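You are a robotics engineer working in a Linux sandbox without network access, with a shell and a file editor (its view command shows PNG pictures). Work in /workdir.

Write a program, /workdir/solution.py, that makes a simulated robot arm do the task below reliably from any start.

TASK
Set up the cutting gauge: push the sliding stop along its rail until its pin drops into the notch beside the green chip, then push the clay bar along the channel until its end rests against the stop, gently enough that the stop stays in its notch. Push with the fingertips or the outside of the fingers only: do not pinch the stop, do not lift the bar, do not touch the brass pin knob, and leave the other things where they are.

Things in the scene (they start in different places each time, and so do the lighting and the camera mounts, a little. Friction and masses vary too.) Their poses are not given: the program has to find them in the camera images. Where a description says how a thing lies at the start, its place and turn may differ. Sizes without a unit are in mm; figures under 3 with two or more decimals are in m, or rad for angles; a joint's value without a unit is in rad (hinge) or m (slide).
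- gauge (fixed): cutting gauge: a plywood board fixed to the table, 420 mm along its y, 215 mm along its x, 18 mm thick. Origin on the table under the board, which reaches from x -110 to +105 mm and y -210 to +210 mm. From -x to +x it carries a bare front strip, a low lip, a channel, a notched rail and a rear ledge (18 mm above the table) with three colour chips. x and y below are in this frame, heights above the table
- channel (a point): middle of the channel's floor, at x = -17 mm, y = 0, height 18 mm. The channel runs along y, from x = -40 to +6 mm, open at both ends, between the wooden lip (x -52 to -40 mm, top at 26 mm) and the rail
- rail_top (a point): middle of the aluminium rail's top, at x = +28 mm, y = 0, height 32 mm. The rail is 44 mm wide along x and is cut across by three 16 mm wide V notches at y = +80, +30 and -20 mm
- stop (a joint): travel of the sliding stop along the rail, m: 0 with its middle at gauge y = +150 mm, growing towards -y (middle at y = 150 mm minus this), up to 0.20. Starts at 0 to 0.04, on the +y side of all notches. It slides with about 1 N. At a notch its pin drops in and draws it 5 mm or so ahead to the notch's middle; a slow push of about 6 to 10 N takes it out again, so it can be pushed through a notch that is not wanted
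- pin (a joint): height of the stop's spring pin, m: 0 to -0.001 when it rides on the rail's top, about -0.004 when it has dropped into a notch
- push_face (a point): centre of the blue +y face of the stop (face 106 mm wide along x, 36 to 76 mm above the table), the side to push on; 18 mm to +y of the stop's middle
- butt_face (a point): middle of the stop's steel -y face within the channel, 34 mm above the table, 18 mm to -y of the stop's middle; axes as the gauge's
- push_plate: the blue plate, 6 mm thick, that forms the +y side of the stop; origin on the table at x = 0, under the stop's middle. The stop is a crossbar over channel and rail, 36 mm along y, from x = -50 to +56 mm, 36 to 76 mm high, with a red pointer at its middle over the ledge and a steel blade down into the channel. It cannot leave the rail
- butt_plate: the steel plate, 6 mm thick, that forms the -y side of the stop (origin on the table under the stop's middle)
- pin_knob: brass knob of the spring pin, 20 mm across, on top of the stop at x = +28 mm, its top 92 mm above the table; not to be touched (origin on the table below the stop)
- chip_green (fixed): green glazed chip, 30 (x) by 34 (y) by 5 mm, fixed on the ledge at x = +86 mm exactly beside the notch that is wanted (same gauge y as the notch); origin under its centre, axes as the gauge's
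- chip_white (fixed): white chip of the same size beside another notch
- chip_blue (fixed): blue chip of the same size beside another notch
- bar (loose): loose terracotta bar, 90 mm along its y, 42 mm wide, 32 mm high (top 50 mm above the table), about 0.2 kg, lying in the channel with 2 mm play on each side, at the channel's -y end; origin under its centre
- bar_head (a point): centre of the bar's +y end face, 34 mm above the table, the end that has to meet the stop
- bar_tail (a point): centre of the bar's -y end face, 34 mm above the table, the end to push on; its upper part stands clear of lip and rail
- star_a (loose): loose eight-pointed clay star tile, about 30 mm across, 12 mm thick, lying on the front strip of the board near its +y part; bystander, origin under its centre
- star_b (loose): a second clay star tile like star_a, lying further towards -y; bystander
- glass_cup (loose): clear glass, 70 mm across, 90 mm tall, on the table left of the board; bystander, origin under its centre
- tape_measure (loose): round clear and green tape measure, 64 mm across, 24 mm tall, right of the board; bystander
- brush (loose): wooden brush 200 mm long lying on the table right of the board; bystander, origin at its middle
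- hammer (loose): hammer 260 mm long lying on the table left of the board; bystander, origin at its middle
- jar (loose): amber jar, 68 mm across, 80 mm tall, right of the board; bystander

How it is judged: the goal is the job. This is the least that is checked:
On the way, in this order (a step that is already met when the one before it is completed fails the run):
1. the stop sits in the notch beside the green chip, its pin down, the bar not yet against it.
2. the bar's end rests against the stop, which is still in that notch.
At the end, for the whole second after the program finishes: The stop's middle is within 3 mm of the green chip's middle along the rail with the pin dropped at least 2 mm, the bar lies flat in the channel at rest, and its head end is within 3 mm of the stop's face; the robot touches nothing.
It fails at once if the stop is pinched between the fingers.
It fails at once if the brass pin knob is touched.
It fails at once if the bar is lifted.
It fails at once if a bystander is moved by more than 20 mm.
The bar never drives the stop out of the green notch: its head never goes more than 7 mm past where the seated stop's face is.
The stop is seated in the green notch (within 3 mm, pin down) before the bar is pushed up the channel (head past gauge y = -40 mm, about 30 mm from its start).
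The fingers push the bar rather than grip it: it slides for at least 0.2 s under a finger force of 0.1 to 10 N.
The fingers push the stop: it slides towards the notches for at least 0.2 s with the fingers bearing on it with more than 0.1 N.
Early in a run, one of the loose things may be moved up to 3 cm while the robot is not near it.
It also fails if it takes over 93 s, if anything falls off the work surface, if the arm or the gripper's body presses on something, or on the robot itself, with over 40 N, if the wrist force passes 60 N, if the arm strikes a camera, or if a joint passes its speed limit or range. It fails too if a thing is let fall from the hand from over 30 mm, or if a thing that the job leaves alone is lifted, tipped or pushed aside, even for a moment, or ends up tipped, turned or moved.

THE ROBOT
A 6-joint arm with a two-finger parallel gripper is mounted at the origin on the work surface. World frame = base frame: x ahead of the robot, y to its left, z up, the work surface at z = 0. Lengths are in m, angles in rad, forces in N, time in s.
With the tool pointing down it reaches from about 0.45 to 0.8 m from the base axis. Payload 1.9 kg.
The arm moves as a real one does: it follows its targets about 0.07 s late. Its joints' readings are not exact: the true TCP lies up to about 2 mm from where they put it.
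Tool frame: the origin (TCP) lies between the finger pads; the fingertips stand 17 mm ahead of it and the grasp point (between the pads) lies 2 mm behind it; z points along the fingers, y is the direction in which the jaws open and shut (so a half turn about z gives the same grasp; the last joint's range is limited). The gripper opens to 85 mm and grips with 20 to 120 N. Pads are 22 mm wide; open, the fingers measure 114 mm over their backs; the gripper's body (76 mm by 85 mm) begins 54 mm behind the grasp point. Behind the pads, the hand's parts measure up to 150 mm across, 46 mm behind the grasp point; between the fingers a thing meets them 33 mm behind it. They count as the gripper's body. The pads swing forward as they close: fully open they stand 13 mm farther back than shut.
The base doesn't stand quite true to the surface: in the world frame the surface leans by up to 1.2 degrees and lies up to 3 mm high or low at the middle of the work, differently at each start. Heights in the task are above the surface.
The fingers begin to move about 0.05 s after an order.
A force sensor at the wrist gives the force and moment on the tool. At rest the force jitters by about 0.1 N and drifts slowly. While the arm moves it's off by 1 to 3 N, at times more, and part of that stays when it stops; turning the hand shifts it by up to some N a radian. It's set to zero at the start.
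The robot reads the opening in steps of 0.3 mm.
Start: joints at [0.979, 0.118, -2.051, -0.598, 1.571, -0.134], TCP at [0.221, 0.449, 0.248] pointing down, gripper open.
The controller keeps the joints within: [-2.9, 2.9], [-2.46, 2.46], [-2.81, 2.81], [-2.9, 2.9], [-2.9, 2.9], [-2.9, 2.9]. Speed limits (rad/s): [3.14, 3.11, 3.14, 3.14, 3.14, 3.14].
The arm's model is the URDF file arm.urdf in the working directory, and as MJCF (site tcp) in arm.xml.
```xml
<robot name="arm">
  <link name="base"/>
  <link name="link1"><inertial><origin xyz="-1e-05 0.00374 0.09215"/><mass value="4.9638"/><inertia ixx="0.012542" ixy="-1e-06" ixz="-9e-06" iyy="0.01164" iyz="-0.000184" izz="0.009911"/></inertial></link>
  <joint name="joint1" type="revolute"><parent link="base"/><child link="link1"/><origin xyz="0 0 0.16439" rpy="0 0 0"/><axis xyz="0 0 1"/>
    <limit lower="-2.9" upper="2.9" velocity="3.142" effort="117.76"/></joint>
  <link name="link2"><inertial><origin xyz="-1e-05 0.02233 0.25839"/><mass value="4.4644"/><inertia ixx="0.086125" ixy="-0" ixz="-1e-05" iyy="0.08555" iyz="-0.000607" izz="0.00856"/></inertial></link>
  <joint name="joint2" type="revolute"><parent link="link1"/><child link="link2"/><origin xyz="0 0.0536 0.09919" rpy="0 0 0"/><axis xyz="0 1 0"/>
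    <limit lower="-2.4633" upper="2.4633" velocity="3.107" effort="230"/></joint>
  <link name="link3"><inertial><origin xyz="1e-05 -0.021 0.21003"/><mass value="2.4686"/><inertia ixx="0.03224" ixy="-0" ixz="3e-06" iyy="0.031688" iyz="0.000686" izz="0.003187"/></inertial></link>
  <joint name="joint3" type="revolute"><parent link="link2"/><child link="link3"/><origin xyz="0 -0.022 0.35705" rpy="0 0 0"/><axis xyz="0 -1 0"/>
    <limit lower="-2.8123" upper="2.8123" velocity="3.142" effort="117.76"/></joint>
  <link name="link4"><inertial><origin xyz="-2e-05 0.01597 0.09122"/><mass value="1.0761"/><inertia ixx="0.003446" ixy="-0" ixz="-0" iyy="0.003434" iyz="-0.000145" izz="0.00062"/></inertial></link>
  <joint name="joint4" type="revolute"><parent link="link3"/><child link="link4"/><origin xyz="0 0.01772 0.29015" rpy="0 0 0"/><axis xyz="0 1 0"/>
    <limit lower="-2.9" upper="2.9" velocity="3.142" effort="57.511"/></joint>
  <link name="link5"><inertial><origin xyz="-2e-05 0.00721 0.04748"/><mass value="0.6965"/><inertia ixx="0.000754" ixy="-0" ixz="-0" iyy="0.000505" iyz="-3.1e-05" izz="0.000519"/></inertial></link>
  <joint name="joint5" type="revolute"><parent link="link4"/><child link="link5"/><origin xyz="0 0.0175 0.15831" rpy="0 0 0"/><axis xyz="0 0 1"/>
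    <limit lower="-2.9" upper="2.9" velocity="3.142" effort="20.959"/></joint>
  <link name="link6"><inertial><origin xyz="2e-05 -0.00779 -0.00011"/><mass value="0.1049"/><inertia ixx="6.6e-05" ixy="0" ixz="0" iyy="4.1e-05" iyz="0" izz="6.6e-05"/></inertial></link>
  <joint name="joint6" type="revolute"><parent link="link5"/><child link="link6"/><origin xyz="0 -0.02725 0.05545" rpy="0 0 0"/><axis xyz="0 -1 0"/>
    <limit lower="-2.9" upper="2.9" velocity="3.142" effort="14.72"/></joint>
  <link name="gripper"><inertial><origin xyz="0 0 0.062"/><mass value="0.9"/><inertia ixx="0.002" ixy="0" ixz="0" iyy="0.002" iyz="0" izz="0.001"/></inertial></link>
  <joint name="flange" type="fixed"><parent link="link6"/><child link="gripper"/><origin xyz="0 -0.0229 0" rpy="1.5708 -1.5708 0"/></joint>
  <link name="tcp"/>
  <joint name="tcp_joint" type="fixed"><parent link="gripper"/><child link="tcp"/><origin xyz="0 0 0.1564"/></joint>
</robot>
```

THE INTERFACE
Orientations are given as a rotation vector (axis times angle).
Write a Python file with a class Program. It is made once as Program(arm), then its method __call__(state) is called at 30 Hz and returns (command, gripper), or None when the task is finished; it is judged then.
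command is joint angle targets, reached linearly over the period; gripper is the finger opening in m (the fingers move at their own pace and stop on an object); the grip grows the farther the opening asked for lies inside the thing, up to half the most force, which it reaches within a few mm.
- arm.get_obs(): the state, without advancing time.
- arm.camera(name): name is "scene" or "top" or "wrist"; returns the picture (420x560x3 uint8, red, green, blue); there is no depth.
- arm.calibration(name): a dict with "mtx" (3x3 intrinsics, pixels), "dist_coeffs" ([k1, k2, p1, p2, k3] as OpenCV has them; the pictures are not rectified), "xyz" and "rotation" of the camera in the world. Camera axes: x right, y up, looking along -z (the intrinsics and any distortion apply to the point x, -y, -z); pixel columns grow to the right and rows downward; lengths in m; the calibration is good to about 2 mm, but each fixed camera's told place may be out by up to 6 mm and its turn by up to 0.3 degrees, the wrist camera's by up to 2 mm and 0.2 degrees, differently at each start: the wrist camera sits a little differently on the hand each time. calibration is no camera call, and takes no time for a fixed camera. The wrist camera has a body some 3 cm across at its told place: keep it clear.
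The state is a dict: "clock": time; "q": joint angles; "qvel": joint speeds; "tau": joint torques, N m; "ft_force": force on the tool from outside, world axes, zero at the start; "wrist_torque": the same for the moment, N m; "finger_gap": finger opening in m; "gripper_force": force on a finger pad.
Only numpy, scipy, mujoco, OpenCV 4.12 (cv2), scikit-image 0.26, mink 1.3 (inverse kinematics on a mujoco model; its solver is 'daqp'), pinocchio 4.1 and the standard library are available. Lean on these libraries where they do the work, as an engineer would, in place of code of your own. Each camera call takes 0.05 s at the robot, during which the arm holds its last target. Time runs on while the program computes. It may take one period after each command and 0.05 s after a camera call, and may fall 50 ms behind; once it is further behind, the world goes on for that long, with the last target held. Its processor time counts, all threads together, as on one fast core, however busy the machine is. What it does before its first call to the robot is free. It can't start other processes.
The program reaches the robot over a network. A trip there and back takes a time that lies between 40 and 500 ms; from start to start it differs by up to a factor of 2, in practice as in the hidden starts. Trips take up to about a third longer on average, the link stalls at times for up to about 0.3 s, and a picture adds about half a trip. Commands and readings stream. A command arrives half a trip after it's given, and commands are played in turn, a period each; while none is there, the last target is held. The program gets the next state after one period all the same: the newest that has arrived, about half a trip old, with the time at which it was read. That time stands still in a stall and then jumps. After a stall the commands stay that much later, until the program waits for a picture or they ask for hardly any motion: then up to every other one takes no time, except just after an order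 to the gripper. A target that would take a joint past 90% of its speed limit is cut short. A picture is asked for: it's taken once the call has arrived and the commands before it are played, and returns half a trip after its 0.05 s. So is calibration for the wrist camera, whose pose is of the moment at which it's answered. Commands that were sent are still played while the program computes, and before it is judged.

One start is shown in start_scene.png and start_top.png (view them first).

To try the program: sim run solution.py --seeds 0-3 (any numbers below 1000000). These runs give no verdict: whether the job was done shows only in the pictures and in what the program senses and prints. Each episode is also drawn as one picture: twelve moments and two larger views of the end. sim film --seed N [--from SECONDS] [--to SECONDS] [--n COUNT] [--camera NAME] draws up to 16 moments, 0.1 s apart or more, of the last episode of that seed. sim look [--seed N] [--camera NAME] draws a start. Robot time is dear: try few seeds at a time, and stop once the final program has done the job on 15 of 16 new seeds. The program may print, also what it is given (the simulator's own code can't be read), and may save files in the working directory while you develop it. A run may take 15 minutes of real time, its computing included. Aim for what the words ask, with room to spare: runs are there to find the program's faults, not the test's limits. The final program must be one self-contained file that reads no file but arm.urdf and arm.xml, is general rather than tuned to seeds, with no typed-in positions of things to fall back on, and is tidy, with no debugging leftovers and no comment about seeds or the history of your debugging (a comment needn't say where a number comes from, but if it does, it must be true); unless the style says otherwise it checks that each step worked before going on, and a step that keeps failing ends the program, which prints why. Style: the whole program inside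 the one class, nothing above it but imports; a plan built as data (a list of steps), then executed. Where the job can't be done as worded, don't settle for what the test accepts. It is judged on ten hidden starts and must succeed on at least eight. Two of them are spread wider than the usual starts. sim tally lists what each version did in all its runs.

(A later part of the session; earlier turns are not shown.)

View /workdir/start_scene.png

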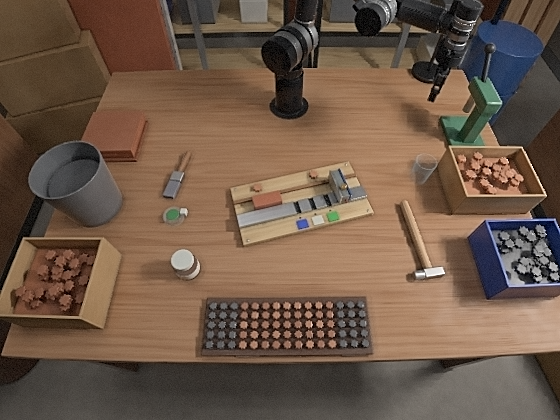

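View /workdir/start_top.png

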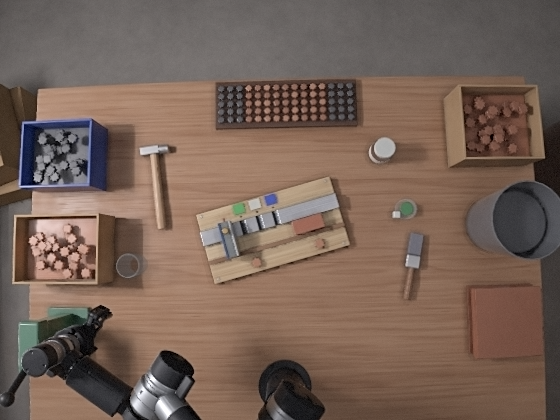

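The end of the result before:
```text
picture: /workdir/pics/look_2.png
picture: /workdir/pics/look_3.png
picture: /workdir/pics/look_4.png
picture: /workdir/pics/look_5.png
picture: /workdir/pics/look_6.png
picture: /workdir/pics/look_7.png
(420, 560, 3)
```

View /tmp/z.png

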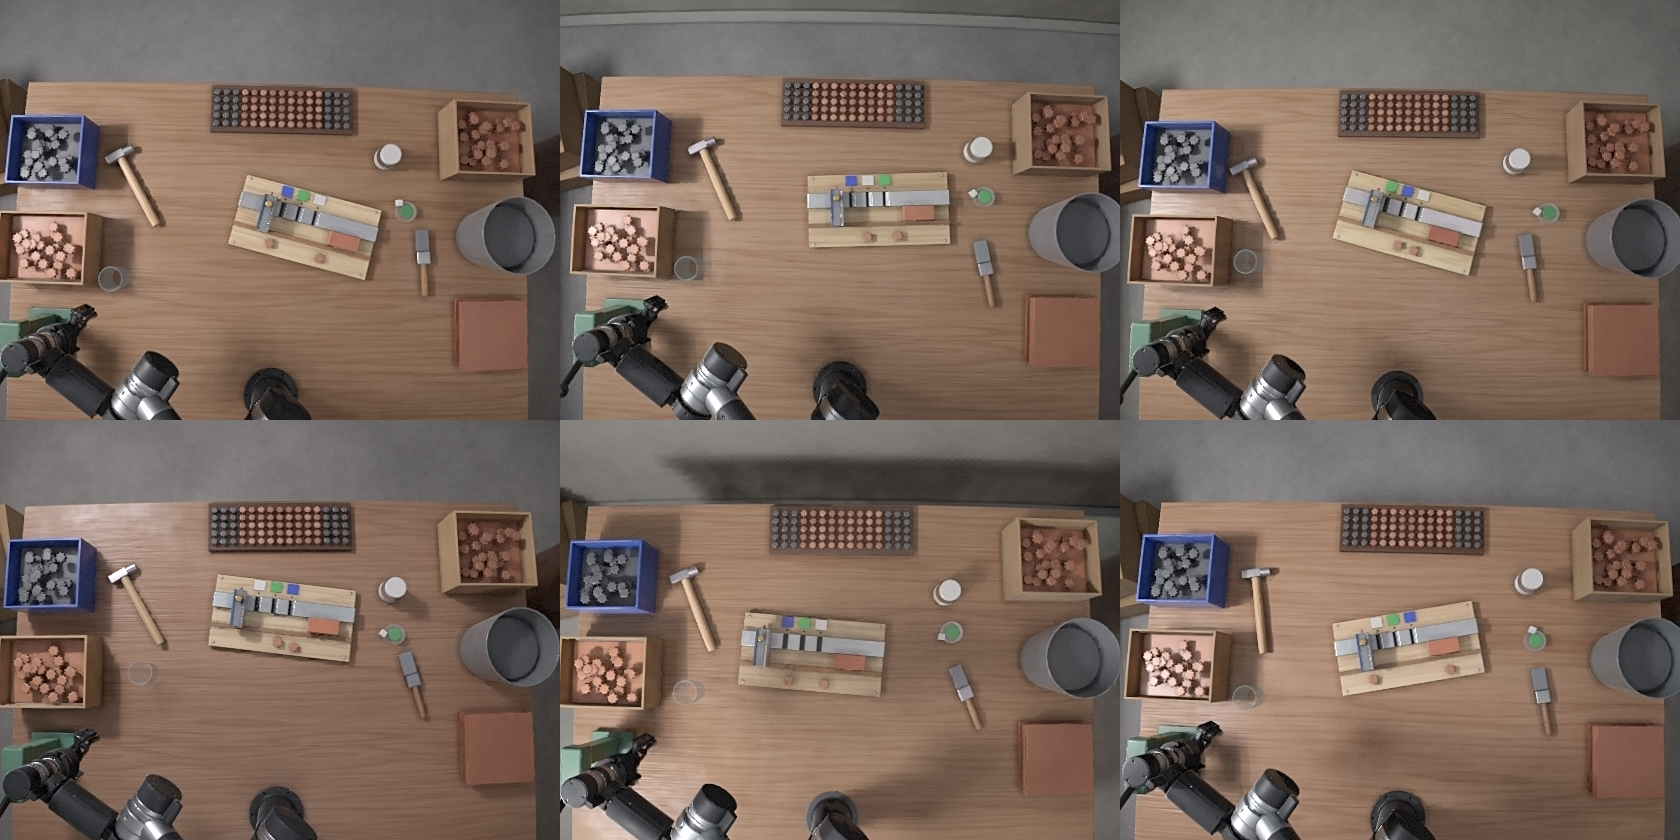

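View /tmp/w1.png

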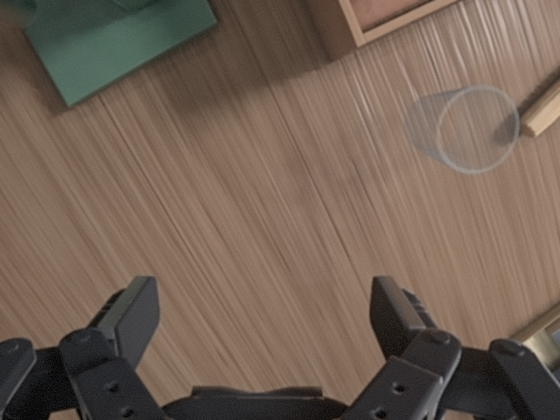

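```bash
cd /workdir; mkdir -p dev; cat > dev/probe.py <<'E'
import numpy as np, mujoco, cv2, pickle, time
from scipy.spatial.transform import Rotation as R
np.set_printoptions(precision=4,suppress=True)
class Program:
    def __init__(s,arm):
        s.arm=arm; s.m=mujoco.MjModel.from_xml_path('arm.xml'); s.d=mujoco.MjData(s.m); s.g=s.run(); s.rec=[]; s.log=[]
    def fk(s,q):
        s.d.qpos[:]=q; mujoco.mj_kinematics(s.m,s.d); mujoco.mj_comPos(s.m,s.d); return s.d.site_xpos[0].copy(), s.d.site_xmat[0].reshape(3,3).copy()
    def ik(s,p,r,q):
        q=q.copy();J=np.zeros((6,6))
        for _ in range(30):
            a,b=s.fk(q); e=np.r_[p-a,R.from_matrix(r@b.T).as_rotvec()]
            if abs(e).max()<1e-6:break
            mujoco.mj_jacSite(s.m,s.d,J[:3],J[3:],0); d=np.linalg.solve(J,e); q+=d*min(1,.3/abs(d).max())
        return q
    def __call__(s,st):
        s.st=st; s.log.append(st); return next(s.g,None)
    def snap(s,n):
        im=s.arm.camera(n); c=s.arm.calibration(n); st=s.arm.get_obs(); s.rec.append((n,im,c,st)); print(n,st['clock'],c)
        if n=='wrist':
            p,r=s.fk(st['q']); print('cam in tool',r.T@(c['xyz']-p)); print(r.T@R.from_rotvec(c['rotation']).as_matrix() if np.size(c['rotation'])==3 else r.T@c['rotation'])
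    def run(s):
        s.q=np.array(s.st['q']); print(s.fk(s.q))
        for n in('top','scene','wrist'): s.snap(n)
        p0,r0=s.fk(s.q); y0=np.arctan2(r0[1,0],r0[0,0]); print(y0)
        for p,yaw in [((.5,0,.22),np.pi/2),((.5,.05,.15),np.pi/2),((.5,0,.2),0.),((.5,0,.2),-np.pi/2)]:
            r=R.from_euler('z',yaw).as_matrix()@np.diag([1,-1,-1.])
            q=s.ik(np.array(p),r,s.q); print(q)
            if abs(q).max()>2.85: continue
            for t in np.linspace(0,1,60): yield s.q+(q-s.q)*t*t*(3-2*t),0.
            s.q=q
            for _ in range(12): yield q,0.
            s.snap('wrist')
        pickle.dump((s.rec,s.log),open('dev/probe.pk','wb'))
E
python - <<'E'
import mujoco,numpy as np
m=mujoco.MjModel.from_xml_path('/workdir/arm.xml');d=mujoco.MjData(m);d.qpos[:]=[0.979, 0.118, -2.051, -0.598, 1.571, -0.134];mujoco.mj_forward(m,d);print(d.site_xpos,d.site_xmat.reshape(3,3).round(3))
E
```

```text
[[0.2209336  0.44854892 0.24815299]] [[ 0.442  0.897 -0.   ]
 [ 0.897 -0.442 -0.   ]
 [-0.    -0.    -1.   ]]
```

```bash
cd /workdir; time sim run dev/probe.py --seeds 2; python -c "
import pickle,cv2,numpy as np
r,l=pickle.load(open('dev/probe.pk','rb'));I=[x[1][...,::-1] for x in r[3:]]
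cv2.imwrite('/tmp/z.png',cv2.resize(np.vstack([np.hstack(I[:2]),np.hstack(I[2:])]),None,fx=1.6,fy=1.6,interpolation=cv2.INTER_CUBIC))
for s in l[::8]: print(round(s['clock'],2),np.round(s['ft_force'],2),s['finger_gap'])"
```

View /tmp/z.png

```text
seed 2: ran (14.55 s)
  peaks (forces smoothed over 0.04 s; joint_speed as a share of its limit): {'wrist_N': 0.9, 'joint_speed': 0.38}
  printed:
    (array([0.2208, 0.4483, 0.2478]), array([[ 0.442 ,  0.897 , -0.0007],
           [ 0.897 , -0.442 , -0.001 ],
           [-0.0012, -0.0002, -1.    ]]))
    top 0.2667 {'mtx': array([[404.6918,   0.    , 280.1527],
           [  0.    , 404.6918, 211.4194],
           [  0.    ,   0.    ,   1.    ]]), 'dist_coeffs': array([-0.0805,  0.    ,  0.    ,  0.    ,  0.    ]), 'xyz': array([ 0.4129, -0.0074,  1.2265]), 'rotation': array([ 0.076 , -0.0946, -1.5564])}
    scene 0.6 {'mtx': array([[329.6088,   0.    , 282.7809],
           [  0.    , 329.6088, 207.7552],
           [  0.    ,   0.    ,   1.    ]]), 'dist_coeffs': array([-0.0675,  0.    ,  0.    ,  0.    ,  0.    ]), 'xyz': array([ 1.0364, -0.021 ,  0.9108]), 'rotation': array([0.4133, 0.4089, 1.5333])}
    wrist 1.175 {'mtx': array([[364.881 ,   0.    , 274.7284],
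           [  0.    , 364.881 , 210.2768],
           [  0.    ,   0.    ,   1.    ]]), 'dist_coeffs': array([-0.0843,  0.    ,  0.    ,  0.    ,  0.    ]), 'xyz': array([0.2568, 0.515 , 0.3726]), 'rotation': array([-0.2952,  0.0685, -0.4534])}
    cam in tool [ 0.0756  0.0027 -0.1249]
    [[ 0.0009  0.9556  0.2948]
     [ 1.     -0.0008 -0.0005]
     [-0.0002  0.2948 -0.9556]]
    1.1129980036389335
    [-0.134   0.1728 -2.1063 -0.7083  1.5708 -1.7048]
    wrist 4.1333 {'mtx': array([[364.881 ,   0.    , 274.7284],
           [  0.    , 364.881 , 210.2768],
           [  0.    ,   0.    ,   1.    ]]), 'dist_coeffs': array([-0.0843,  0.    ,  0.    ,  0.    ,  0.    ]), 'xyz': array([0.5027, 0.0756, 0.345 ]), 'rotation': array([-0.2992, -0.0005,  0.0011])}
    cam in tool [ 0.0756  0.0027 -0.1249]
    [[ 0.0009  0.9556  0.2948]
     [ 1.     -0.0008 -0.0005]
     [-0.0002  0.2948 -0.9556]]
    [-0.0337  0.3546 -2.2017 -0.9855  1.5708 -1.6045]
    wrist 7.1167 {'mtx': array([[364.881 ,   0.    , 274.7284],
           [  0.    , 364.881 , 210.2768],
           [  0.    ,   0.    ,   1.    ]]), 'dist_coeffs': array([-0.0843,  0.    ,  0.    ,  0.    ,  0.    ]), 'xyz': array([0.5027, 0.1256, 0.2749]), 'rotation': array([-0.2992, -0.0002,  0.001 ])}
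    cam in tool [ 0.0756  0.0027 -0.1249]
    [[ 0.0009  0.9556  0.2948]
     [ 1.     -0.0008 -0.0005]
     [-0.0002  0.2948 -0.9556]]
    [-0.134   0.2176 -2.141  -0.7878  1.5708 -0.134 ]
    wrist 10.1583 {'mtx': array([[364.881 ,   0.    , 274.7284],
           [  0.    , 364.881 , 210.2768],
           [  0.    ,   0.    ,   1.    ]]), 'dist_coeffs': array([-0.0843,  0.    ,  0.    ,  0.    ,  0.    ]), 'xyz': array([ 0.5756, -0.0028,  0.3249]), 'rotation': array([-0.2351,  0.2345, -1.5574])}
    cam in tool [ 0.0756  0.0027 -0.1249]
    [[ 0.0009  0.9556  0.2948]
     [ 1.     -0.0008 -0.0005]
     [-0.0002  0.2948 -0.9556]]
    [-0.134   0.2176 -2.141  -0.7878  1.5708  1.4368]
    wrist 13.1667 {'mtx': array([[364.881 ,   0.    , 274.7284],
           [  0.    , 364.881 , 210.2768],
           [  0.    ,   0.    ,   1.    ]]), 'dist_coeffs': array([-0.0843,  0.    ,  0.    ,  0.    ,  0.    ]), 'xyz': array([ 0.4972, -0.0756,  0.3249]), 'rotation': array([-0.0005,  0.4681, -3.1058])}
    cam in tool [ 0.0756  0.0027 -0.1249]
    [[ 0.0009  0.9556  0.2947]
     [ 1.     -0.0008 -0.0005]
     [-0.0002  0.2947 -0.9556]]
seed 2 drawn, picture: /workdir/pics/film_1_2.png
1 run
0.0 [0. 0. 0.] 0.085492
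1.45 [-0.08 -0.03 -0.05] 0.083884
1.73 [-0.46 -0.31 -0.76] 0.045292
1.99 [-1.57  1.14 -0.81] 0.003484
2.24 [-0.58  0.64  0.26] 0.0
2.52 [ 0.36 -0.29  0.89] 0.0
2.78 [ 0.2   0.9  -1.89] 0.0
3.05 [ 0.43 -1.49  0.2 ] 0.0
3.33 [ 0.31 -1.12 -0.  ] 0.0
3.58 [0.08 0.09 0.05] 0.0
4.42 [ 0.2 -0.   0.3] 0.0
4.69 [ 0.08 -0.28  0.6 ] 0.0
4.92 [-0.26  0.09 -0.32] 0.0
5.23 [ 0.19  0.14 -0.37] 0.0
5.5 [-0.71 -0.05 -0.05] 0.0
5.73 [ 0.39 -0.38  0.15] 0.0
6.03 [-0.37  0.42  0.52] 0.0
6.28 [-0.01 -0.15 -0.16] 0.0
6.57 [-0.07  0.06 -0.09] 0.0
7.38 [ 0.06 -0.07  0.01] 0.0
7.67 [0.43 0.24 0.03] 0.0
7.93 [-0.57 -0.22 -0.15] 0.0
8.19 [ 0.55 -0.44  0.37] 0.0
8.47 [ 1.04 -1.05  0.46] 0.0
8.73 [ 1.12 -0.51 -1.23] 0.0
9.0 [-1.15 -0.22  0.14] 0.0
9.25 [ 0.03  0.12 -0.1 ] 0.0
9.54 [-0.14 -0.39 -0.26] 0.0
10.47 [-0.24 -0.18 -0.24] 0.0
10.7 [ 0.1   0.56 -0.07] 0.0
11.01 [-0.16 -0.32  0.23] 0.0
11.28 [-0.51  0.45  0.38] 0.0
11.53 [-0.23 -0.08 -0.19] 0.0
11.79 [-0.69 -0.08  0.51] 0.0
12.06 [-0.52  0.26 -0.23] 0.0
12.32 [-0.39  0.15  0.03] 0.0
12.58 [-0.51  0.04 -0.07] 0.0

real	0m14.444s
user	0m0.027s
sys	0m0.008s
```

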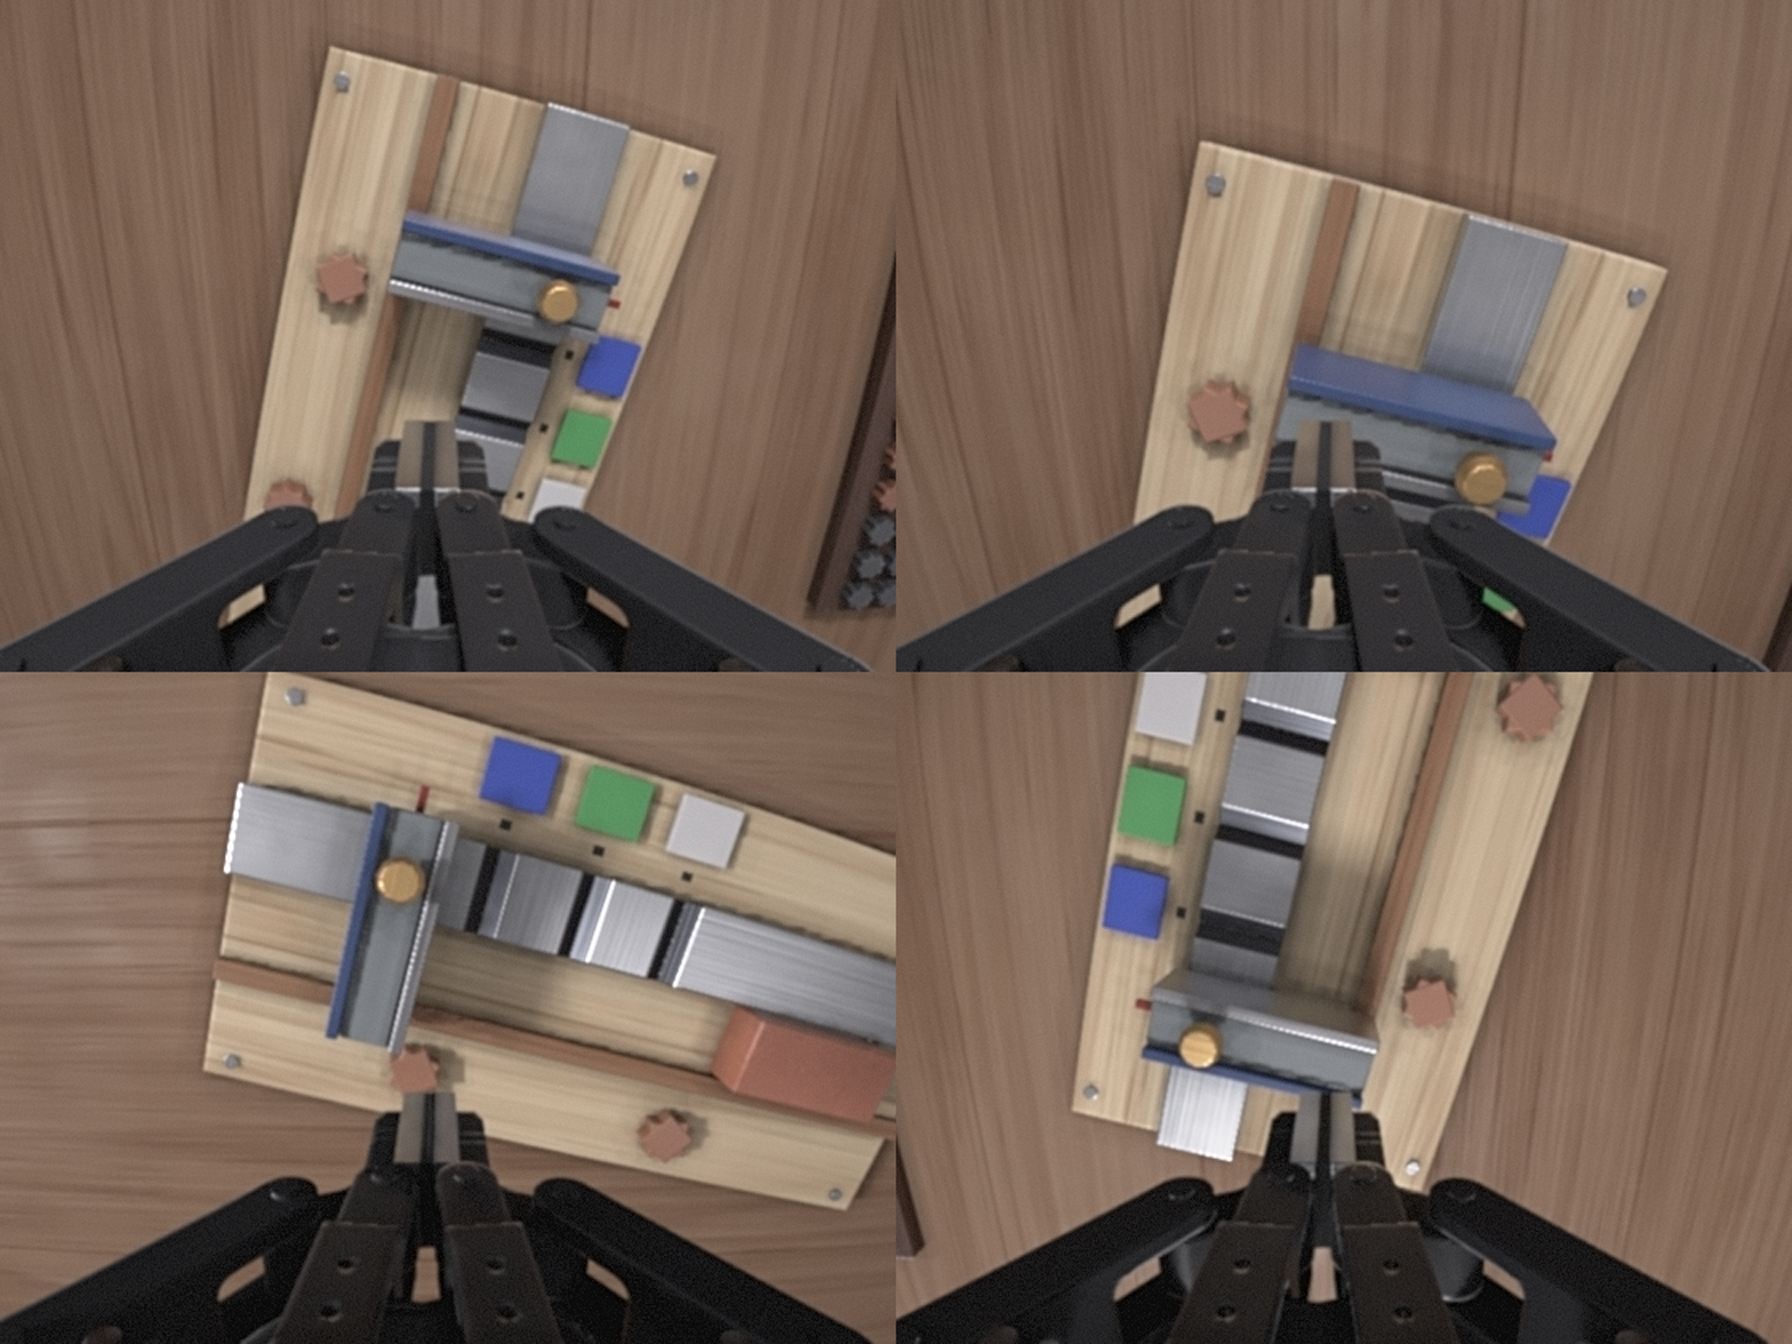

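```bash
cd /workdir; cat > dev/an.py <<'E'
import pickle,cv2,numpy as np
from scipy.spatial.transform import Rotation as R
np.set_printoptions(precision=4,suppress=True)
r,l=pickle.load(open('dev/probe.pk','rb'))
def ray(c,uv):
    n=cv2.undistortPoints(np.array([[uv]],float),c['mtx'],c['dist_coeffs'])[0,0]
    d=R.from_rotvec(c['rotation']).apply([n[0],-n[1],-1]);return c['xyz'],d/np.linalg.norm(d)
def tri(rs):
    A=sum(np.eye(3)-np.outer(d,d) for o,d in rs);b=sum((np.eye(3)-np.outer(d,d))@o for o,d in rs);p=np.linalg.solve(A,b)
    return p,[round(1e3*np.linalg.norm(np.cross(p-o,d)),2) for o,d in rs]
def cen(i,f,near):
    im=r[i][1].astype(float);m=f(*im.transpose(2,0,1)).astype(np.uint8)
    n,L,s,c=cv2.connectedComponentsWithStats(m);k=[j for j in range(1,n) if s[j,4]>10];j=min(k,key=lambda j:np.linalg.norm(c[j]-near));print(s[j],np.median(im[L==j],0));return ray(r[i][2],c[j])
red=lambda R,G,B:R>1.7*G
print('ptr',tri([cen(3,red,(384,190)),cen(5,red,(265,79)),cen(6,red,(154,208))]))
g=lambda R,G,B:G>1.25*R
print('green',tri([cen(i,g,p) for i,p in((3,(364,274)),(5,(385,82)),(6,(160,84)))]))
g=lambda R,G,B:B>1.25*R
print('blue',tri([cen(i,g,p) for i,p in((3,(380,230)),(5,(325,65)),(6,(150,144)))]))
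im=r[5][1]
for n,(x,y) in dict(bar=(510,245),barface=(457,237),lip=(350,238),floor=(380,220),shadow=(300,200),table=(100,50),white=(441,100),rail=(500,190),ledge=(200,40)).items(): print(n,im[y-1:y+2,x-1:x+2].mean((0,1)))
cv2.imwrite('/tmp/z.png',cv2.resize(im[20:290,180:560,::-1],None,fx=4,fy=4,interpolation=cv2.INTER_CUBIC))
E
python dev/an.py
```

View /tmp/z.png

```text
[382 388   7   6  11] [8. 4. 1.]
[262  73   5  13  33] [111.  61.  55.]
[151 206   7   4  19] [114.  65.  58.]
ptr (array([ 0.5555, -0.0262,  0.2191]), [np.float64(16.33), np.float64(36.54), np.float64(25.33)])
[345 257  36  34 883] [ 90. 144.  96.]
[ 360   59   49   46 1536] [ 92. 146.  97.]
[ 140   59   41   48 1528] [ 95. 150. 100.]
green (array([ 0.5891, -0.0891,  0.0228]), [np.float64(0.37), np.float64(0.47), np.float64(0.52)])
[ 360  210   40   38 1060] [ 71.  84. 156.]
[ 300   41   50   48 1737] [ 72.  85. 161.]
[ 130  120   40   47 1461] [ 76.  90. 166.]
blue (array([ 0.6014, -0.0412,  0.0244]), [np.float64(0.43), np.float64(0.4), np.float64(0.6)])
bar [138.8889  94.3333  81.8889]
barface [158.4444 104.5556  86.3333]
lip [138.6667 106.1111  86.1111]
floor [182.6667 160.7778 135.6667]
shadow [118.8889 105.1111  89.2222]
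table [138.     113.1111  97.7778]
white [187.3333 184.1111 187.4444]
rail [152.5556 152.     157.4444]
ledge [197.     175.6667 150.    ]
```

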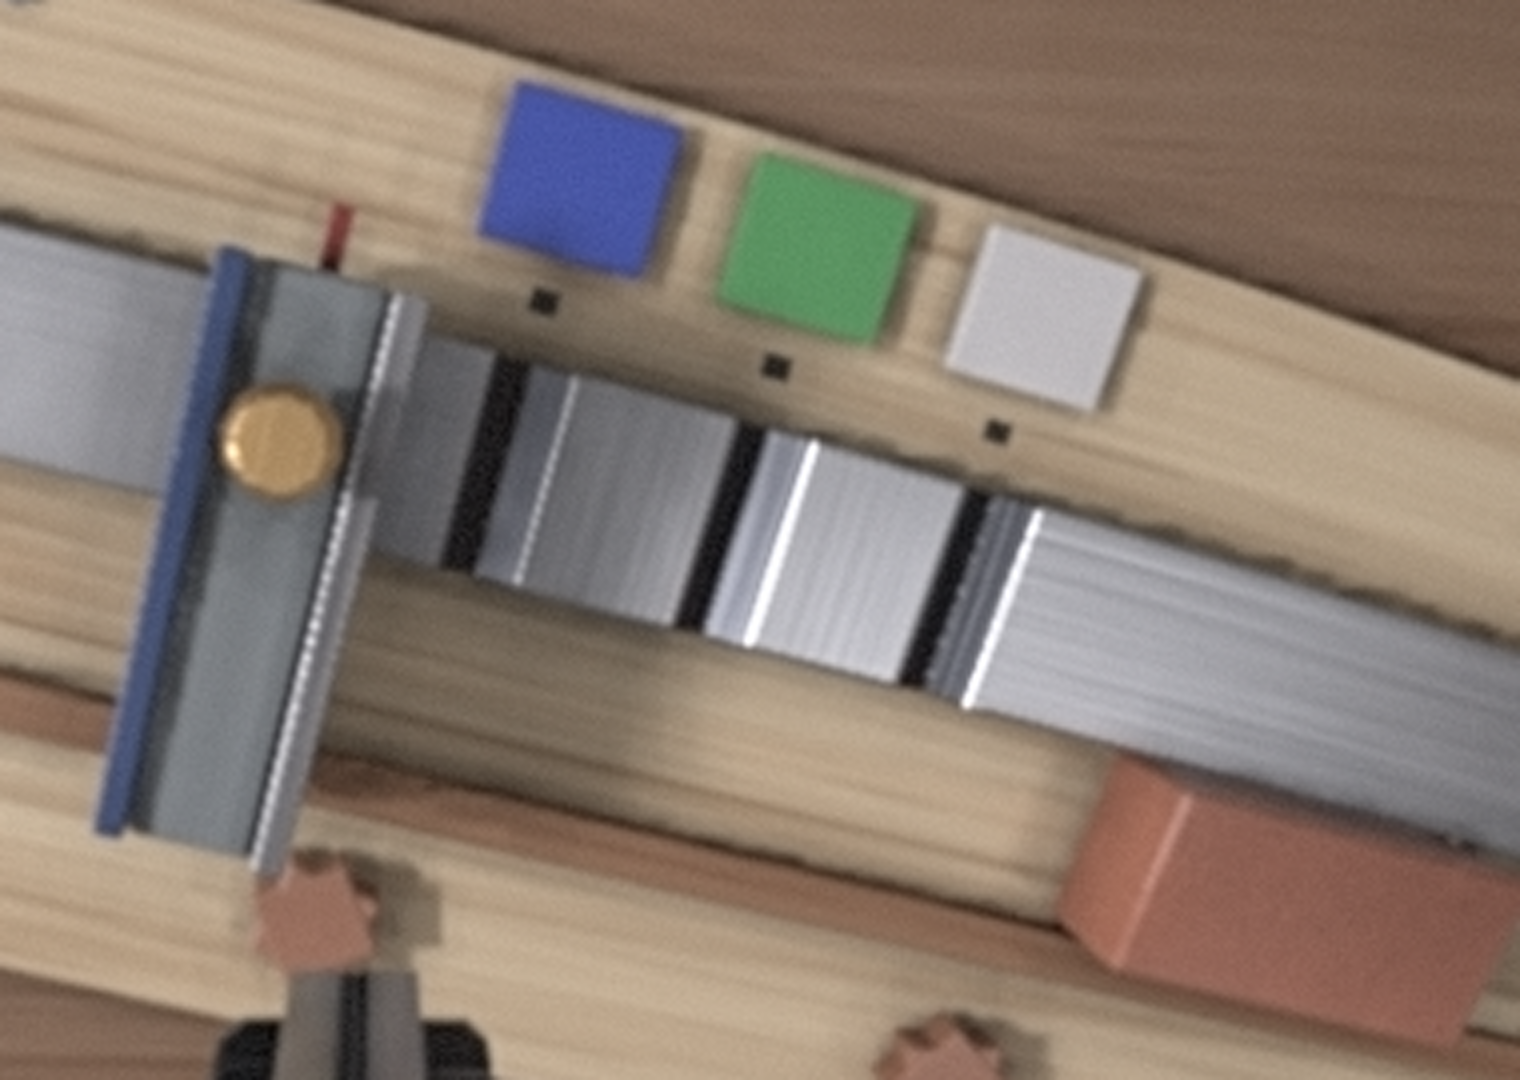

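```bash
cd /workdir; sed -i 's/R>1.7\*G/(R>1.45*G)\&(R>50)/' dev/an.py; python dev/an.py | head -4
```

```text
[381 188   6   4  21] [108.  65.  56.]
[261  71   7  15  62] [115.5  65.5  59.5]
[150 205   9   6  40] [114.5  67.5  59.5]
ptr (array([0.5903, 0.0047, 0.0584]), [np.float64(1.06), np.float64(0.69), np.float64(0.43)])
```

```bash
cd /workdir; cat > solution.py <<'E'
import itertools

import cv2
import mink
import mujoco
import numpy as np
from scipy import ndimage
from scipy.optimize import least_squares
from scipy.spatial.transform import Rotation


class Program:
    """Seats the gauge's stop in the green notch, then butts the clay bar against it.

    The hand stays shut and turned across the channel, so that each push is made with the
    back of one fingertip while the wrist camera looks down on the ledge.
    Lengths are in mm in the gauge's frame unless they are said to be in the world (m).
    """

    class Fault(Exception):
        """A step did not work."""

    RATE = 30
    TRIES = 3
    TIME_LIMIT = 85.0

    # The gauge and the things on it.
    NOTCH_Y = (80.0, 30.0, -20.0)
    CHIP_X, CHIP_Z, CHIP_AREA = 86.0, 21.5, 30.0 * 34.0
    RAIL_X, CHANNEL_X, BOARD_END = 28.0, -17.0, 210.0
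    STOP_HALF, STOP_TOP, POINTER_Z = 18.0, 76.0, 56.0
    BAR_HALF, BAR_TOP = 45.0, 50.0

    # The hand. Heights of the hand are those of its fingertips.
    TIP_AHEAD = 17.0        # fingertips ahead of the TCP
    PAD_BACK = 8.0          # from the shut hand's middle to the back of a fingertip
    STAND_OFF = 22.0        # from the hand's middle to a face while going down beside it
    OVERLAP = 11.0          # how far the fingertips reach below the top of what they push
    HOVER_X, HOVER_Z = -10.0, 130.0

    # Speeds, mm/s.
    TRAVEL, LOWER, PUSH, SLOW, CREEP = 200.0, 80.0, 25.0, 8.0, 1.0

    def __init__(self, arm):
        self.arm = arm
        self.model = mujoco.MjModel.from_xml_path("arm.xml")
        self.data = mujoco.MjData(self.model)
        self.config = mink.Configuration(self.model)
        self.ik_task = mink.FrameTask("tcp", "site", position_cost=1.0, orientation_cost=0.3)
        self.ik_limits = [mink.ConfigurationLimit(self.model)]
        self.state = self.q = None
        self.gauge_rot = self.gauge_pos = None      # the gauge's pose in the world
        self.wrist = None                           # the wrist camera's pose on the tool, and its lens
        self.chip_y = {}
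        self.stop_y = self.bar_y = None             # their middles; None once pushed, until seen again
        self.bar_reach = self.BAR_HALF + self.PAD_BACK   # from the hand to the middle of the pushed bar
        self.bar_pushed_to = None
        self.plan = [
            dict(name="find the gauge", act=self.spot_gauge, args=dict(cameras=("top", "scene"))),
            dict(name="survey the gauge", act=self.survey_gauge, args=dict(stations=(-45.0, 115.0))),
            dict(name="seat the stop", act=self.seat_stop, args=dict(pause=18.0, release=2.0),
                 check=self.check_stop),
            dict(name="bring the bar up", act=self.advance_bar, args=dict(gap=12.0),
                 check=self.check_bar_near),
            dict(name="butt the bar", act=self.butt_bar, args=dict(gap=3.0, overrun=1.5, touch=1.5),
                 check=self.check_bar_butted),
        ]
        self.commands = self.execute()

    def __call__(self, state):
        self.state = state
        if self.q is None:
            self.q = np.array(state["q"], float)
        q = next(self.commands, None)
        return None if q is None else (q, 0.0)

    def execute(self):
        """Runs the plan, yielding one joint target per period."""
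        for step in self.plan:
            for _ in range(self.TRIES):
                try:
                    yield from step["act"](**step["args"])
                    if "check" in step:
                        yield from step["check"]()
                    break
                except self.Fault as fault:
                    print(f"{step['name']}: {fault}")
                    yield from self.rise()
                    if self.state["clock"] > self.TIME_LIMIT:
                        print(f"giving up: no time left to {step['name']}")
                        return
            else:
                print(f"giving up: could not {step['name']} in {self.TRIES} tries")
                return
        print("done")

    # ---------------------------------------------------------------- steps

    def spot_gauge(self, cameras):
        """Rough pose of the gauge, and the order of its chips, from a fixed camera."""
        yield self.q
        for name in cameras:
            found = self.match_chips(dict(self.lens(name), image=self.arm.camera(name)))
            if found:
                self.gauge_rot, self.gauge_pos, self.chip_y = found
                return
        raise self.Fault("no row of chips beside a rail is in view")

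    def survey_gauge(self, stations):
        """Exact pose of the gauge from the chips, seen by the wrist camera from two places."""
        sightings = []
        for y in stations:
            view = yield from self.look_from(y)
            sightings += [(view, chip, point) for chip, point in self.see_chips(view)]
        if len(sightings) < 5:
            raise self.Fault(f"only {len(sightings)} sightings of chips")
        self.fit_gauge(sightings)
        self.stop_y = self.see_stop(view)

    def seat_stop(self, pause, release):
        """Pushes the stop to `pause` before the notch, looks, then pushes it to `release` before it.

        The pin draws it the rest of the way.
        """
        if self.stop_y is None:
            self.stop_y = self.see_stop((yield from self.look_from(self.hand()[1])))
        notch, start, self.stop_y = self.chip_y["green"], self.stop_y, None
        side = np.sign(start - notch)
        z = self.STOP_TOP - self.OVERLAP
        yield from self.lower_at(start + side * (self.STOP_HALF + self.STAND_OFF), z)
        reach = self.STOP_HALF + self.PAD_BACK
        if abs(start - notch) > pause + 5.0:
            yield from self.slide(notch + side * (pause + reach), self.PUSH, limit=25.0)
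            seen = self.see_stop((yield from self.look()))
            reach = side * (self.hand()[1] - seen)
            if abs(reach - self.STOP_HALF - self.PAD_BACK) > 9.0:
                yield from self.withdraw(side)
                raise self.Fault(f"the stop is at {seen:.1f}, not against the finger")
        yield from self.slide(notch + side * (release + reach), self.SLOW, limit=25.0)
        yield from self.hold(0.3)
        yield from self.withdraw(side)

    def check_stop(self):
        self.stop_y = self.see_stop((yield from self.look_from(self.hand()[1])))
        self.require_seated()

    def advance_bar(self, gap):
        """Pushes the bar until it is `gap` from the stop."""
        if self.bar_y is None:
            yield from self.find_bar(-self.BOARD_END + 2 * self.BAR_HALF)
        start, self.bar_y = self.bar_y, None
        yield from self.lower_at(start - self.BAR_HALF - self.STAND_OFF, self.BAR_TOP - self.OVERLAP)
        self.bar_pushed_to = self.butted_y() - gap - self.bar_reach
        yield from self.slide(self.bar_pushed_to, self.PUSH, limit=8.0)
        yield from self.withdraw(-1.0)

    def check_bar_near(self):
        """Sees where the bar came to, which tells how far ahead of the hand it goes."""
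        yield from self.find_bar(self.bar_pushed_to + self.bar_reach)
        reach = self.bar_y - self.bar_pushed_to
        if abs(reach - self.BAR_HALF - self.PAD_BACK) > 9.0:
            raise self.Fault(f"the bar is at {self.bar_y:.1f}, not where it was pushed")
        self.bar_reach = reach

    def butt_bar(self, gap, overrun, touch):
        """Pushes the bar to `gap` from the stop, then creeps on until the force rises by `touch` N."""
        if self.bar_y is None:
            yield from self.find_bar(self.butted_y())
        start, self.bar_y = self.bar_y, None
        yield from self.lower_at(start - self.BAR_HALF - self.STAND_OFF, self.BAR_TOP - self.OVERLAP)
        contact = self.butted_y() - self.bar_reach
        yield from self.slide(contact - gap, self.SLOW, limit=8.0)
        forces = []
        for q in self.slide(contact + overrun, self.CREEP, limit=8.0):
            yield q
            forces.append(-self.force()[1])
            if len(forces) > self.RATE and np.mean(forces[-3:]) > np.median(forces[:self.RATE]) + touch:
                break
        print(f"bar pushed to {self.hand()[1] - contact:+.1f} mm past the expected contact")
        yield from self.withdraw(-1.0)

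    def check_bar_butted(self):
        view = yield from self.find_bar(self.butted_y() + 15.0)
        self.stop_y = self.see_stop(view)
        self.require_seated()
        gap = self.stop_y - self.STOP_HALF - self.bar_y - self.BAR_HALF
        print(f"bar seen {gap:+.1f} mm from the stop")
        if gap > 1.5:
            raise self.Fault("the bar does not reach the stop")

    def require_seated(self):
        off = self.stop_y - self.chip_y["green"]
        print(f"stop seen {off:+.1f} mm from the middle of the green notch")
        if abs(off) > 1.5:
            raise self.Fault("the stop is not seated")

    def butted_y(self):
        """Where the bar's middle is when it rests against the seated stop."""
        return self.chip_y["green"] - self.STOP_HALF - self.BAR_HALF

    def find_bar(self, y):
        """Measures the bar from above its top, where its end faces are hidden."""
        for _ in range(2):
            view = yield from self.look_from(y)
            tail, head = self.see_bar(view)
            if tail + 5.0 < y < head - 5.0:
                break
            y = (tail + head) / 2
        if abs(head - tail - 2 * self.BAR_HALF) > 5.0:
            raise self.Fault(f"the bar seems {head - tail:.1f} mm long")
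        self.bar_y = (tail + head) / 2
        return view

    # ---------------------------------------------------------------- motion

    def to_world(self, points):
        return self.gauge_rot.apply(np.asarray(points, float) / 1000) + self.gauge_pos

    def to_gauge(self, points):
        return self.gauge_rot.inv().apply(points - self.gauge_pos) * 1000

    def force(self):
        """Force on the hand along the gauge's axes, N."""
        return self.gauge_rot.inv().apply(np.array(self.state["ft_force"], float))

    def tool_pose(self, q):
        self.data.qpos[:] = q
        mujoco.mj_kinematics(self.model, self.data)
        site = self.data.site("tcp")
        return site.xpos.copy(), Rotation.from_matrix(site.xmat.reshape(3, 3))

    def hand(self):
        """Where the fingertips were last sent."""
        return self.to_gauge(self.tool_pose(self.q)[0]) - [0, 0, self.TIP_AHEAD]

    def solve_ik(self, pos, rot):
        self.config.update(self.q)
        self.ik_task.set_target(mink.SE3.from_rotation_and_translation(mink.SO3.from_matrix(rot.as_matrix()), pos))
        for _ in range(6):
            velocity = mink.solve_ik(self.config, [self.ik_task], 1.0, "daqp", 1e-9, limits=self.ik_limits)
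            self.config.integrate_inplace(velocity, 1.0)
            if np.abs(self.ik_task.compute_error(self.config)).max() < 2e-5:
                return self.config.q.copy()
        raise self.Fault("the place is out of the arm's reach")

    def move(self, tip, speed, limit=np.inf):
        """Straight move of the fingertips; a fault if the force changes by over `limit` N."""
        pos0, rot0 = self.tool_pose(self.q)
        pos1 = self.to_world(np.add(tip, [0, 0, self.TIP_AHEAD]))
        turn = (self.gauge_rot * Rotation.from_euler("x", np.pi) * rot0.inv()).as_rotvec()
        seconds = max(np.linalg.norm(pos1 - pos0) * 1000 / speed, np.linalg.norm(turn))
        ramp = np.hanning(14 if speed > self.PUSH else 8)[1:-1]
        progress = np.cumsum(np.convolve(np.ones(int(seconds * self.RATE) + 1), ramp))
        rest = self.force()
        for share in progress / progress[-1]:
            self.q = self.solve_ik(pos0 + share * (pos1 - pos0), Rotation.from_rotvec(share * turn) * rot0)
            yield self.q
            load = np.linalg.norm(self.force() - rest)
            if load > limit:
                raise self.Fault(f"the hand meets {load:.0f} N")

    def hold(self, seconds):
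        yield from itertools.repeat(self.q, round(seconds * self.RATE))

    def slide(self, y, speed, limit=np.inf):
        yield from self.move((self.CHANNEL_X, y, self.hand()[2]), speed, limit)

    def lower_at(self, y, z):
        yield from self.move((self.CHANNEL_X, y, self.HOVER_Z), self.TRAVEL)
        yield from self.move((self.CHANNEL_X, y, z), self.LOWER, limit=10.0)

    def withdraw(self, side):
        """Backs away from what was pushed, towards `side` along y, and rises."""
        yield from self.slide(self.hand()[1] + side * 8.0, self.PUSH)
        yield from self.rise()

    def rise(self):
        if self.gauge_rot is not None and self.hand()[2] < self.HOVER_Z - 10.0:
            yield from self.move((*self.hand()[:2], self.HOVER_Z), self.TRAVEL)

    # ---------------------------------------------------------------- cameras

    def lens(self, name):
        told = self.arm.calibration(name)
        return dict(mtx=np.array(told["mtx"], float), dist=np.array(told["dist_coeffs"], float),
                    pos=np.array(told["xyz"], float), rot=Rotation.from_rotvec(told["rotation"]))

    def look(self):
        """A wrist picture with its camera's pose, taken once the arm is at rest."""
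        yield from self.hold(0.4)
        image = self.arm.camera("wrist")
        told = self.lens("wrist") if self.wrist is None else None
        pos, rot = self.tool_pose(self.arm.get_obs()["q"])
        if told:
            self.wrist = dict(told, pos=rot.inv().apply(told["pos"] - pos), rot=rot.inv() * told["rot"])
        return dict(self.wrist, image=image, pos=pos + rot.apply(self.wrist["pos"]), rot=rot * self.wrist["rot"])

    def look_from(self, y):
        yield from self.move((self.HOVER_X, y, self.HOVER_Z), self.TRAVEL)
        return (yield from self.look())

    @staticmethod
    def colours(view, points):
        """Red, green and blue at a 2-D array of world points; NaN outside the picture."""
        local = view["rot"].inv().apply(points.reshape(-1, 3) - view["pos"]) * [1, -1, -1]
        pixels = cv2.projectPoints(local, np.zeros(3), np.zeros(3), view["mtx"], view["dist"])[0]
        pixels[np.hypot(local[:, 0], local[:, 1]) > 1.4 * local[:, 2]] = -10
        pixels = pixels.reshape(*points.shape[:2], 2).astype(np.float32)
        return cv2.split(cv2.remap(view["image"].astype(np.float32), pixels, None, cv2.INTER_LINEAR,
                                   borderValue=(np.nan,) * 3))

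    def plan_view(self, view, xs, ys, z):
        """The picture laid onto a grid at height z in the gauge's frame: rows xs, columns ys."""
        grid = np.stack(np.broadcast_arrays(xs[:, None], ys[None, :], z), -1)
        return self.colours(view, self.to_world(grid.reshape(-1, 3)).reshape(grid.shape))

    @staticmethod
    def contrast(a, b):
        """Excess of one colour over another, nearly independent of the light."""
        return (a - b) / (a + b + 10)

    @staticmethod
    def blobs(mask, least, most):
        """(row, column) middles of the mask's patches of `least` to `most` cells."""
        _, _, stats, middles = cv2.connectedComponentsWithStats(mask.astype(np.uint8))
        return [m[::-1] for m, area in zip(middles[1:], stats[1:, cv2.CC_STAT_AREA]) if least < area < most]

    def match_chips(self, view):
        """Tries each green and blue patch in the arm's reach as chips; the rail and third chip must be grey."""
        cell = 0.003
        xs, ys = np.arange(0.25, 0.95, cell), np.arange(-0.45, 0.45, cell)
        grid = np.stack(np.broadcast_arrays(xs[:, None], ys[None, :], self.CHIP_Z / 1000), -1)
        red, green, blue = self.colours(view, grid)
        cells = self.CHIP_AREA / (1000 * cell) ** 2
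        greens, blues = ([np.array([xs[0], ys[0]]) + cell * middle
                          for middle in self.blobs(self.contrast(*pair) > 0.08, 0.4 * cells, 2 * cells)]
                         for pair in ((green, np.maximum(red, blue)), (blue, np.maximum(red, green))))
        wood = np.nanmedian(self.contrast(red, blue))
        best, best_score = None, 0.5 * wood
        for g, b, (green_y, blue_y, white_y) in itertools.product(greens, blues, itertools.permutations(self.NOTCH_Y)):
            along = (g - b) * 1000 / (green_y - blue_y)
            if abs(np.linalg.norm(along) - 1) > 0.15:
                continue
            rot = Rotation.from_euler("z", np.arctan2(-along[0], along[1]))
            pos = np.r_[(g + b) / 2, 0] - rot.apply([self.CHIP_X, (green_y + blue_y) / 2, 0]) / 1000
            white = [(self.CHIP_X, white_y + dy, self.CHIP_Z) for dy in np.linspace(-8, 8, 9)]
            rail = [(self.RAIL_X, y, self.CHIP_Z) for y in np.linspace(-170, -50, 9)]
            r, _, bl = self.colours(view, (rot.apply(white + rail) / 1000 + pos).reshape(2, -1, 3))
            score = np.abs(self.contrast(r, bl)).mean(axis=1).max()
            if score < best_score:
                best, best_score = (rot, pos, dict(green=green_y, blue=blue_y, white=white_y)), score
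        return best

    def see_chips(self, view):
        """Yields each chip that is in full view, with a world point on the line of sight to its middle."""
        cell = 0.5
        for chip, y in self.chip_y.items():
            xs, ys = self.CHIP_X + np.arange(-34, 34, cell), y + np.arange(-36, 36, cell)
            red, _, blue = self.plan_view(view, xs, ys, self.CHIP_Z)
            warmth = cv2.GaussianBlur(self.contrast(red, blue), (5, 5), 0)
            if np.isnan(warmth[48:-48, 52:-52]).any():
                continue
            level = (np.median(warmth[56:-56, 60:-60]) + np.nanpercentile(warmth, 70)) / 2
            labels = ndimage.label(ndimage.binary_opening(warmth < level, iterations=3))[0]
            patch = ndimage.binary_fill_holes(labels == labels[len(xs) // 2, len(ys) // 2])
            whole = not np.isnan(warmth[ndimage.binary_dilation(patch, iterations=2)]).any()
            if whole and 0.8 < patch.sum() * cell ** 2 / self.CHIP_AREA < 1.35:
                row, column = ndimage.center_of_mass(patch)
                yield chip, self.to_world([xs[0] + cell * row, ys[0] + cell * column, self.CHIP_Z])

    def fit_gauge(self, sightings):
        """Fits the gauge's place, turn and slope along the rail to the lines of sight."""
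        eyes = np.array([view["pos"] for view, _, _ in sightings])
        rays = np.array([point for _, _, point in sightings]) - eyes
        rays /= np.linalg.norm(rays, axis=1, keepdims=True)
        chips = np.array([(self.CHIP_X, self.chip_y[chip], self.CHIP_Z) for _, chip, _ in sightings]) / 1000

        def misses(p):
            placed = Rotation.from_euler("ZX", p[3:]).apply(chips) + p[:3]
            return np.r_[1000 * np.cross(placed - eyes, rays).ravel(), 20 * p[4]]

        fit = least_squares(misses, np.r_[self.gauge_pos, self.gauge_rot.as_euler("ZXY")[0], 0.0])
        if np.abs(fit.fun).max() > 2.0:
            raise self.Fault(f"the chips fit the gauge only to {np.abs(fit.fun).max():.1f} mm")
        self.gauge_pos, self.gauge_rot = fit.x[:3], Rotation.from_euler("ZX", fit.x[3:])

    def red_profile(self, view, xs, z):
        """Redness along the gauge at height z, averaged over xs."""
        ys = np.arange(-self.BOARD_END, self.BOARD_END, 0.1)
        red, green, _ = self.plan_view(view, xs, ys, z)
        return ys, ndimage.gaussian_filter1d(self.contrast(red, green).mean(axis=0), 3)

    def see_stop(self, view):
        """The y of the stop's red pointer."""
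        ys, redness = self.red_profile(view, np.arange(61.0, 67.0, 1.0), self.POINTER_Z)
        peak, ledge = np.nanargmax(redness), np.nanmedian(redness)
        labels = ndimage.label(redness > (redness[peak] + ledge) / 2)[0]
        span = ys[labels == labels[peak]]
        if redness[peak] - ledge < 0.07 or not 1.0 < np.ptp(span) < 8.0:
            raise self.Fault("the stop's pointer is not in view")
        return span.mean()

    def see_bar(self, view):
        """The y of the bar's two ends."""
        ys, redness = self.red_profile(view, np.arange(-24.0, -6.0, 2.0), self.BAR_TOP)
        floor, clay = np.nanpercentile(redness, (35, 90))
        labels, count = ndimage.label(redness > (floor + clay) / 2)
        if count == 0 or clay - floor < 0.04:
            raise self.Fault("the bar is not in view")
        span = ys[labels == 1 + np.argmax(np.bincount(labels)[1:])]
        return span[0], span[-1]
E
cat > dev/tail.py <<'E'

import pickle, time
_P = Program
class Program(_P):
    def __init__(s, arm):
        super().__init__(arm); s.log=[]; s.views=[]
    def __call__(s, st):
        t=time.process_time()
        r=super().__call__(st)
        if s.gauge_rot is not None:
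            s.log.append(np.r_[st['clock'], s.hand(), s.to_gauge(s.tool_pose(st['q'])[0])-[0,0,17], s.force(), time.process_time()-t, st['finger_gap']])
        if r is None:
            n='%d_%d'%(s.gauge_pos[0]*1e4,s.gauge_pos[1]*1e4); print('saved',n)
            pickle.dump((np.array(s.log),s.views,s.gauge_rot,s.gauge_pos,s.chip_y),open('dev/log_%s.pk'%n,'wb'))
        return r
    def look(s):
        v=yield from super().look(); s.views.append(v); return v
    def match_chips(s,v):
        s.views.append(v); r=super().match_chips(v); print('coarse',r and (r[0].as_euler('ZXY').round(4),r[1].round(4),r[2])); return r
    def fit_gauge(s,x):
        super().fit_gauge(x); print('fine',len(x),s.gauge_rot.as_euler('ZXY').round(4),s.gauge_pos.round(4))
    def see_stop(s,v):
        r=super().see_stop(v); print('%.1f stop %.2f hand %.2f'%(s.state['clock'],r,s.hand()[1])); return r
    def see_bar(s,v):
        r=super().see_bar(v); print('%.1f bar %.2f %.2f len %.2f'%(s.state['clock'],*r,r[1]-r[0]),s.bar_pushed_to); return r
E
cat > dev/off.py <<'E'
import sys,pickle,time,numpy as np,cv2
sys.path.insert(0,'.')
from solution import *
r,l=pickle.load(open('dev/probe.pk','rb'))
V=[dict(image=x[1],mtx=x[2]['mtx'],dist=x[2]['dist_coeffs'],pos=x[2]['xyz'],rot=Rotation.from_rotvec(x[2]['rotation'])) for x in r]
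P=Program(None)
for v in V[1::-1]:
    t=time.time();f=P.match_chips(v);print(time.time()-t,f[0].as_euler('ZXY'),f[1:])
P.gauge_rot,P.gauge_pos,P.chip_y=f
t=time.time();S=[(v,c,p) for v in (V[5],V[6]) for c,p in P.see_chips(v)];print([(c,P.to_gauge(p)) for v,c,p in S],time.time()-t)
P.fit_gauge(S);print(P.gauge_pos,P.gauge_rot.as_euler('ZXY'))
t=time.time();print(P.see_stop(V[5]),P.see_bar(V[5]),time.time()-t)
P.q=l[0]['q'];P.state=l[0];t=time.time();Q=np.array(list(P.move((-10,-45,130),200)));print(len(Q),(time.time()-t)/len(Q),abs(np.diff(Q,axis=0)).max(0)*30,P.hand())
E
python dev/off.py
```

```text
0.056342363357543945 [-0.2365474  0.         0.       ] (array([ 0.49768187, -0.0921363 ,  0.        ]), {'green': 30.0, 'blue': 80.0, 'white': -20.0})
0.03329110145568848 [-0.25302452  0.          0.        ] (array([ 0.5028195 , -0.09697534,  0.        ]), {'green': 30.0, 'blue': 80.0, 'white': -20.0})
[('green', array([81.75174464, 28.31261308, 21.5       ])), ('blue', array([81.76427346, 77.98701299, 21.5       ])), ('white', array([ 81.80788745, -21.02052583,  21.5       ])), ('green', array([81.63996434, 30.0240703 , 21.5       ])), ('blue', array([81.67310513, 79.55220049, 21.5       ]))] 0.03142046928405762
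[ 0.49827366 -0.09681225  0.00117604] [-0.24784608  0.01784839  0.        ]
121.74999999998114 (np.float64(-159.60000000000286), np.float64(-52.50000000000895)) 0.014538288116455078
109 0.0001265893288708608 [0.5230933  0.33087682 0.42075826 0.18217858 0.00597928 0.12170329] [ -9.99999986 -45.00000061 129.99999851]
```

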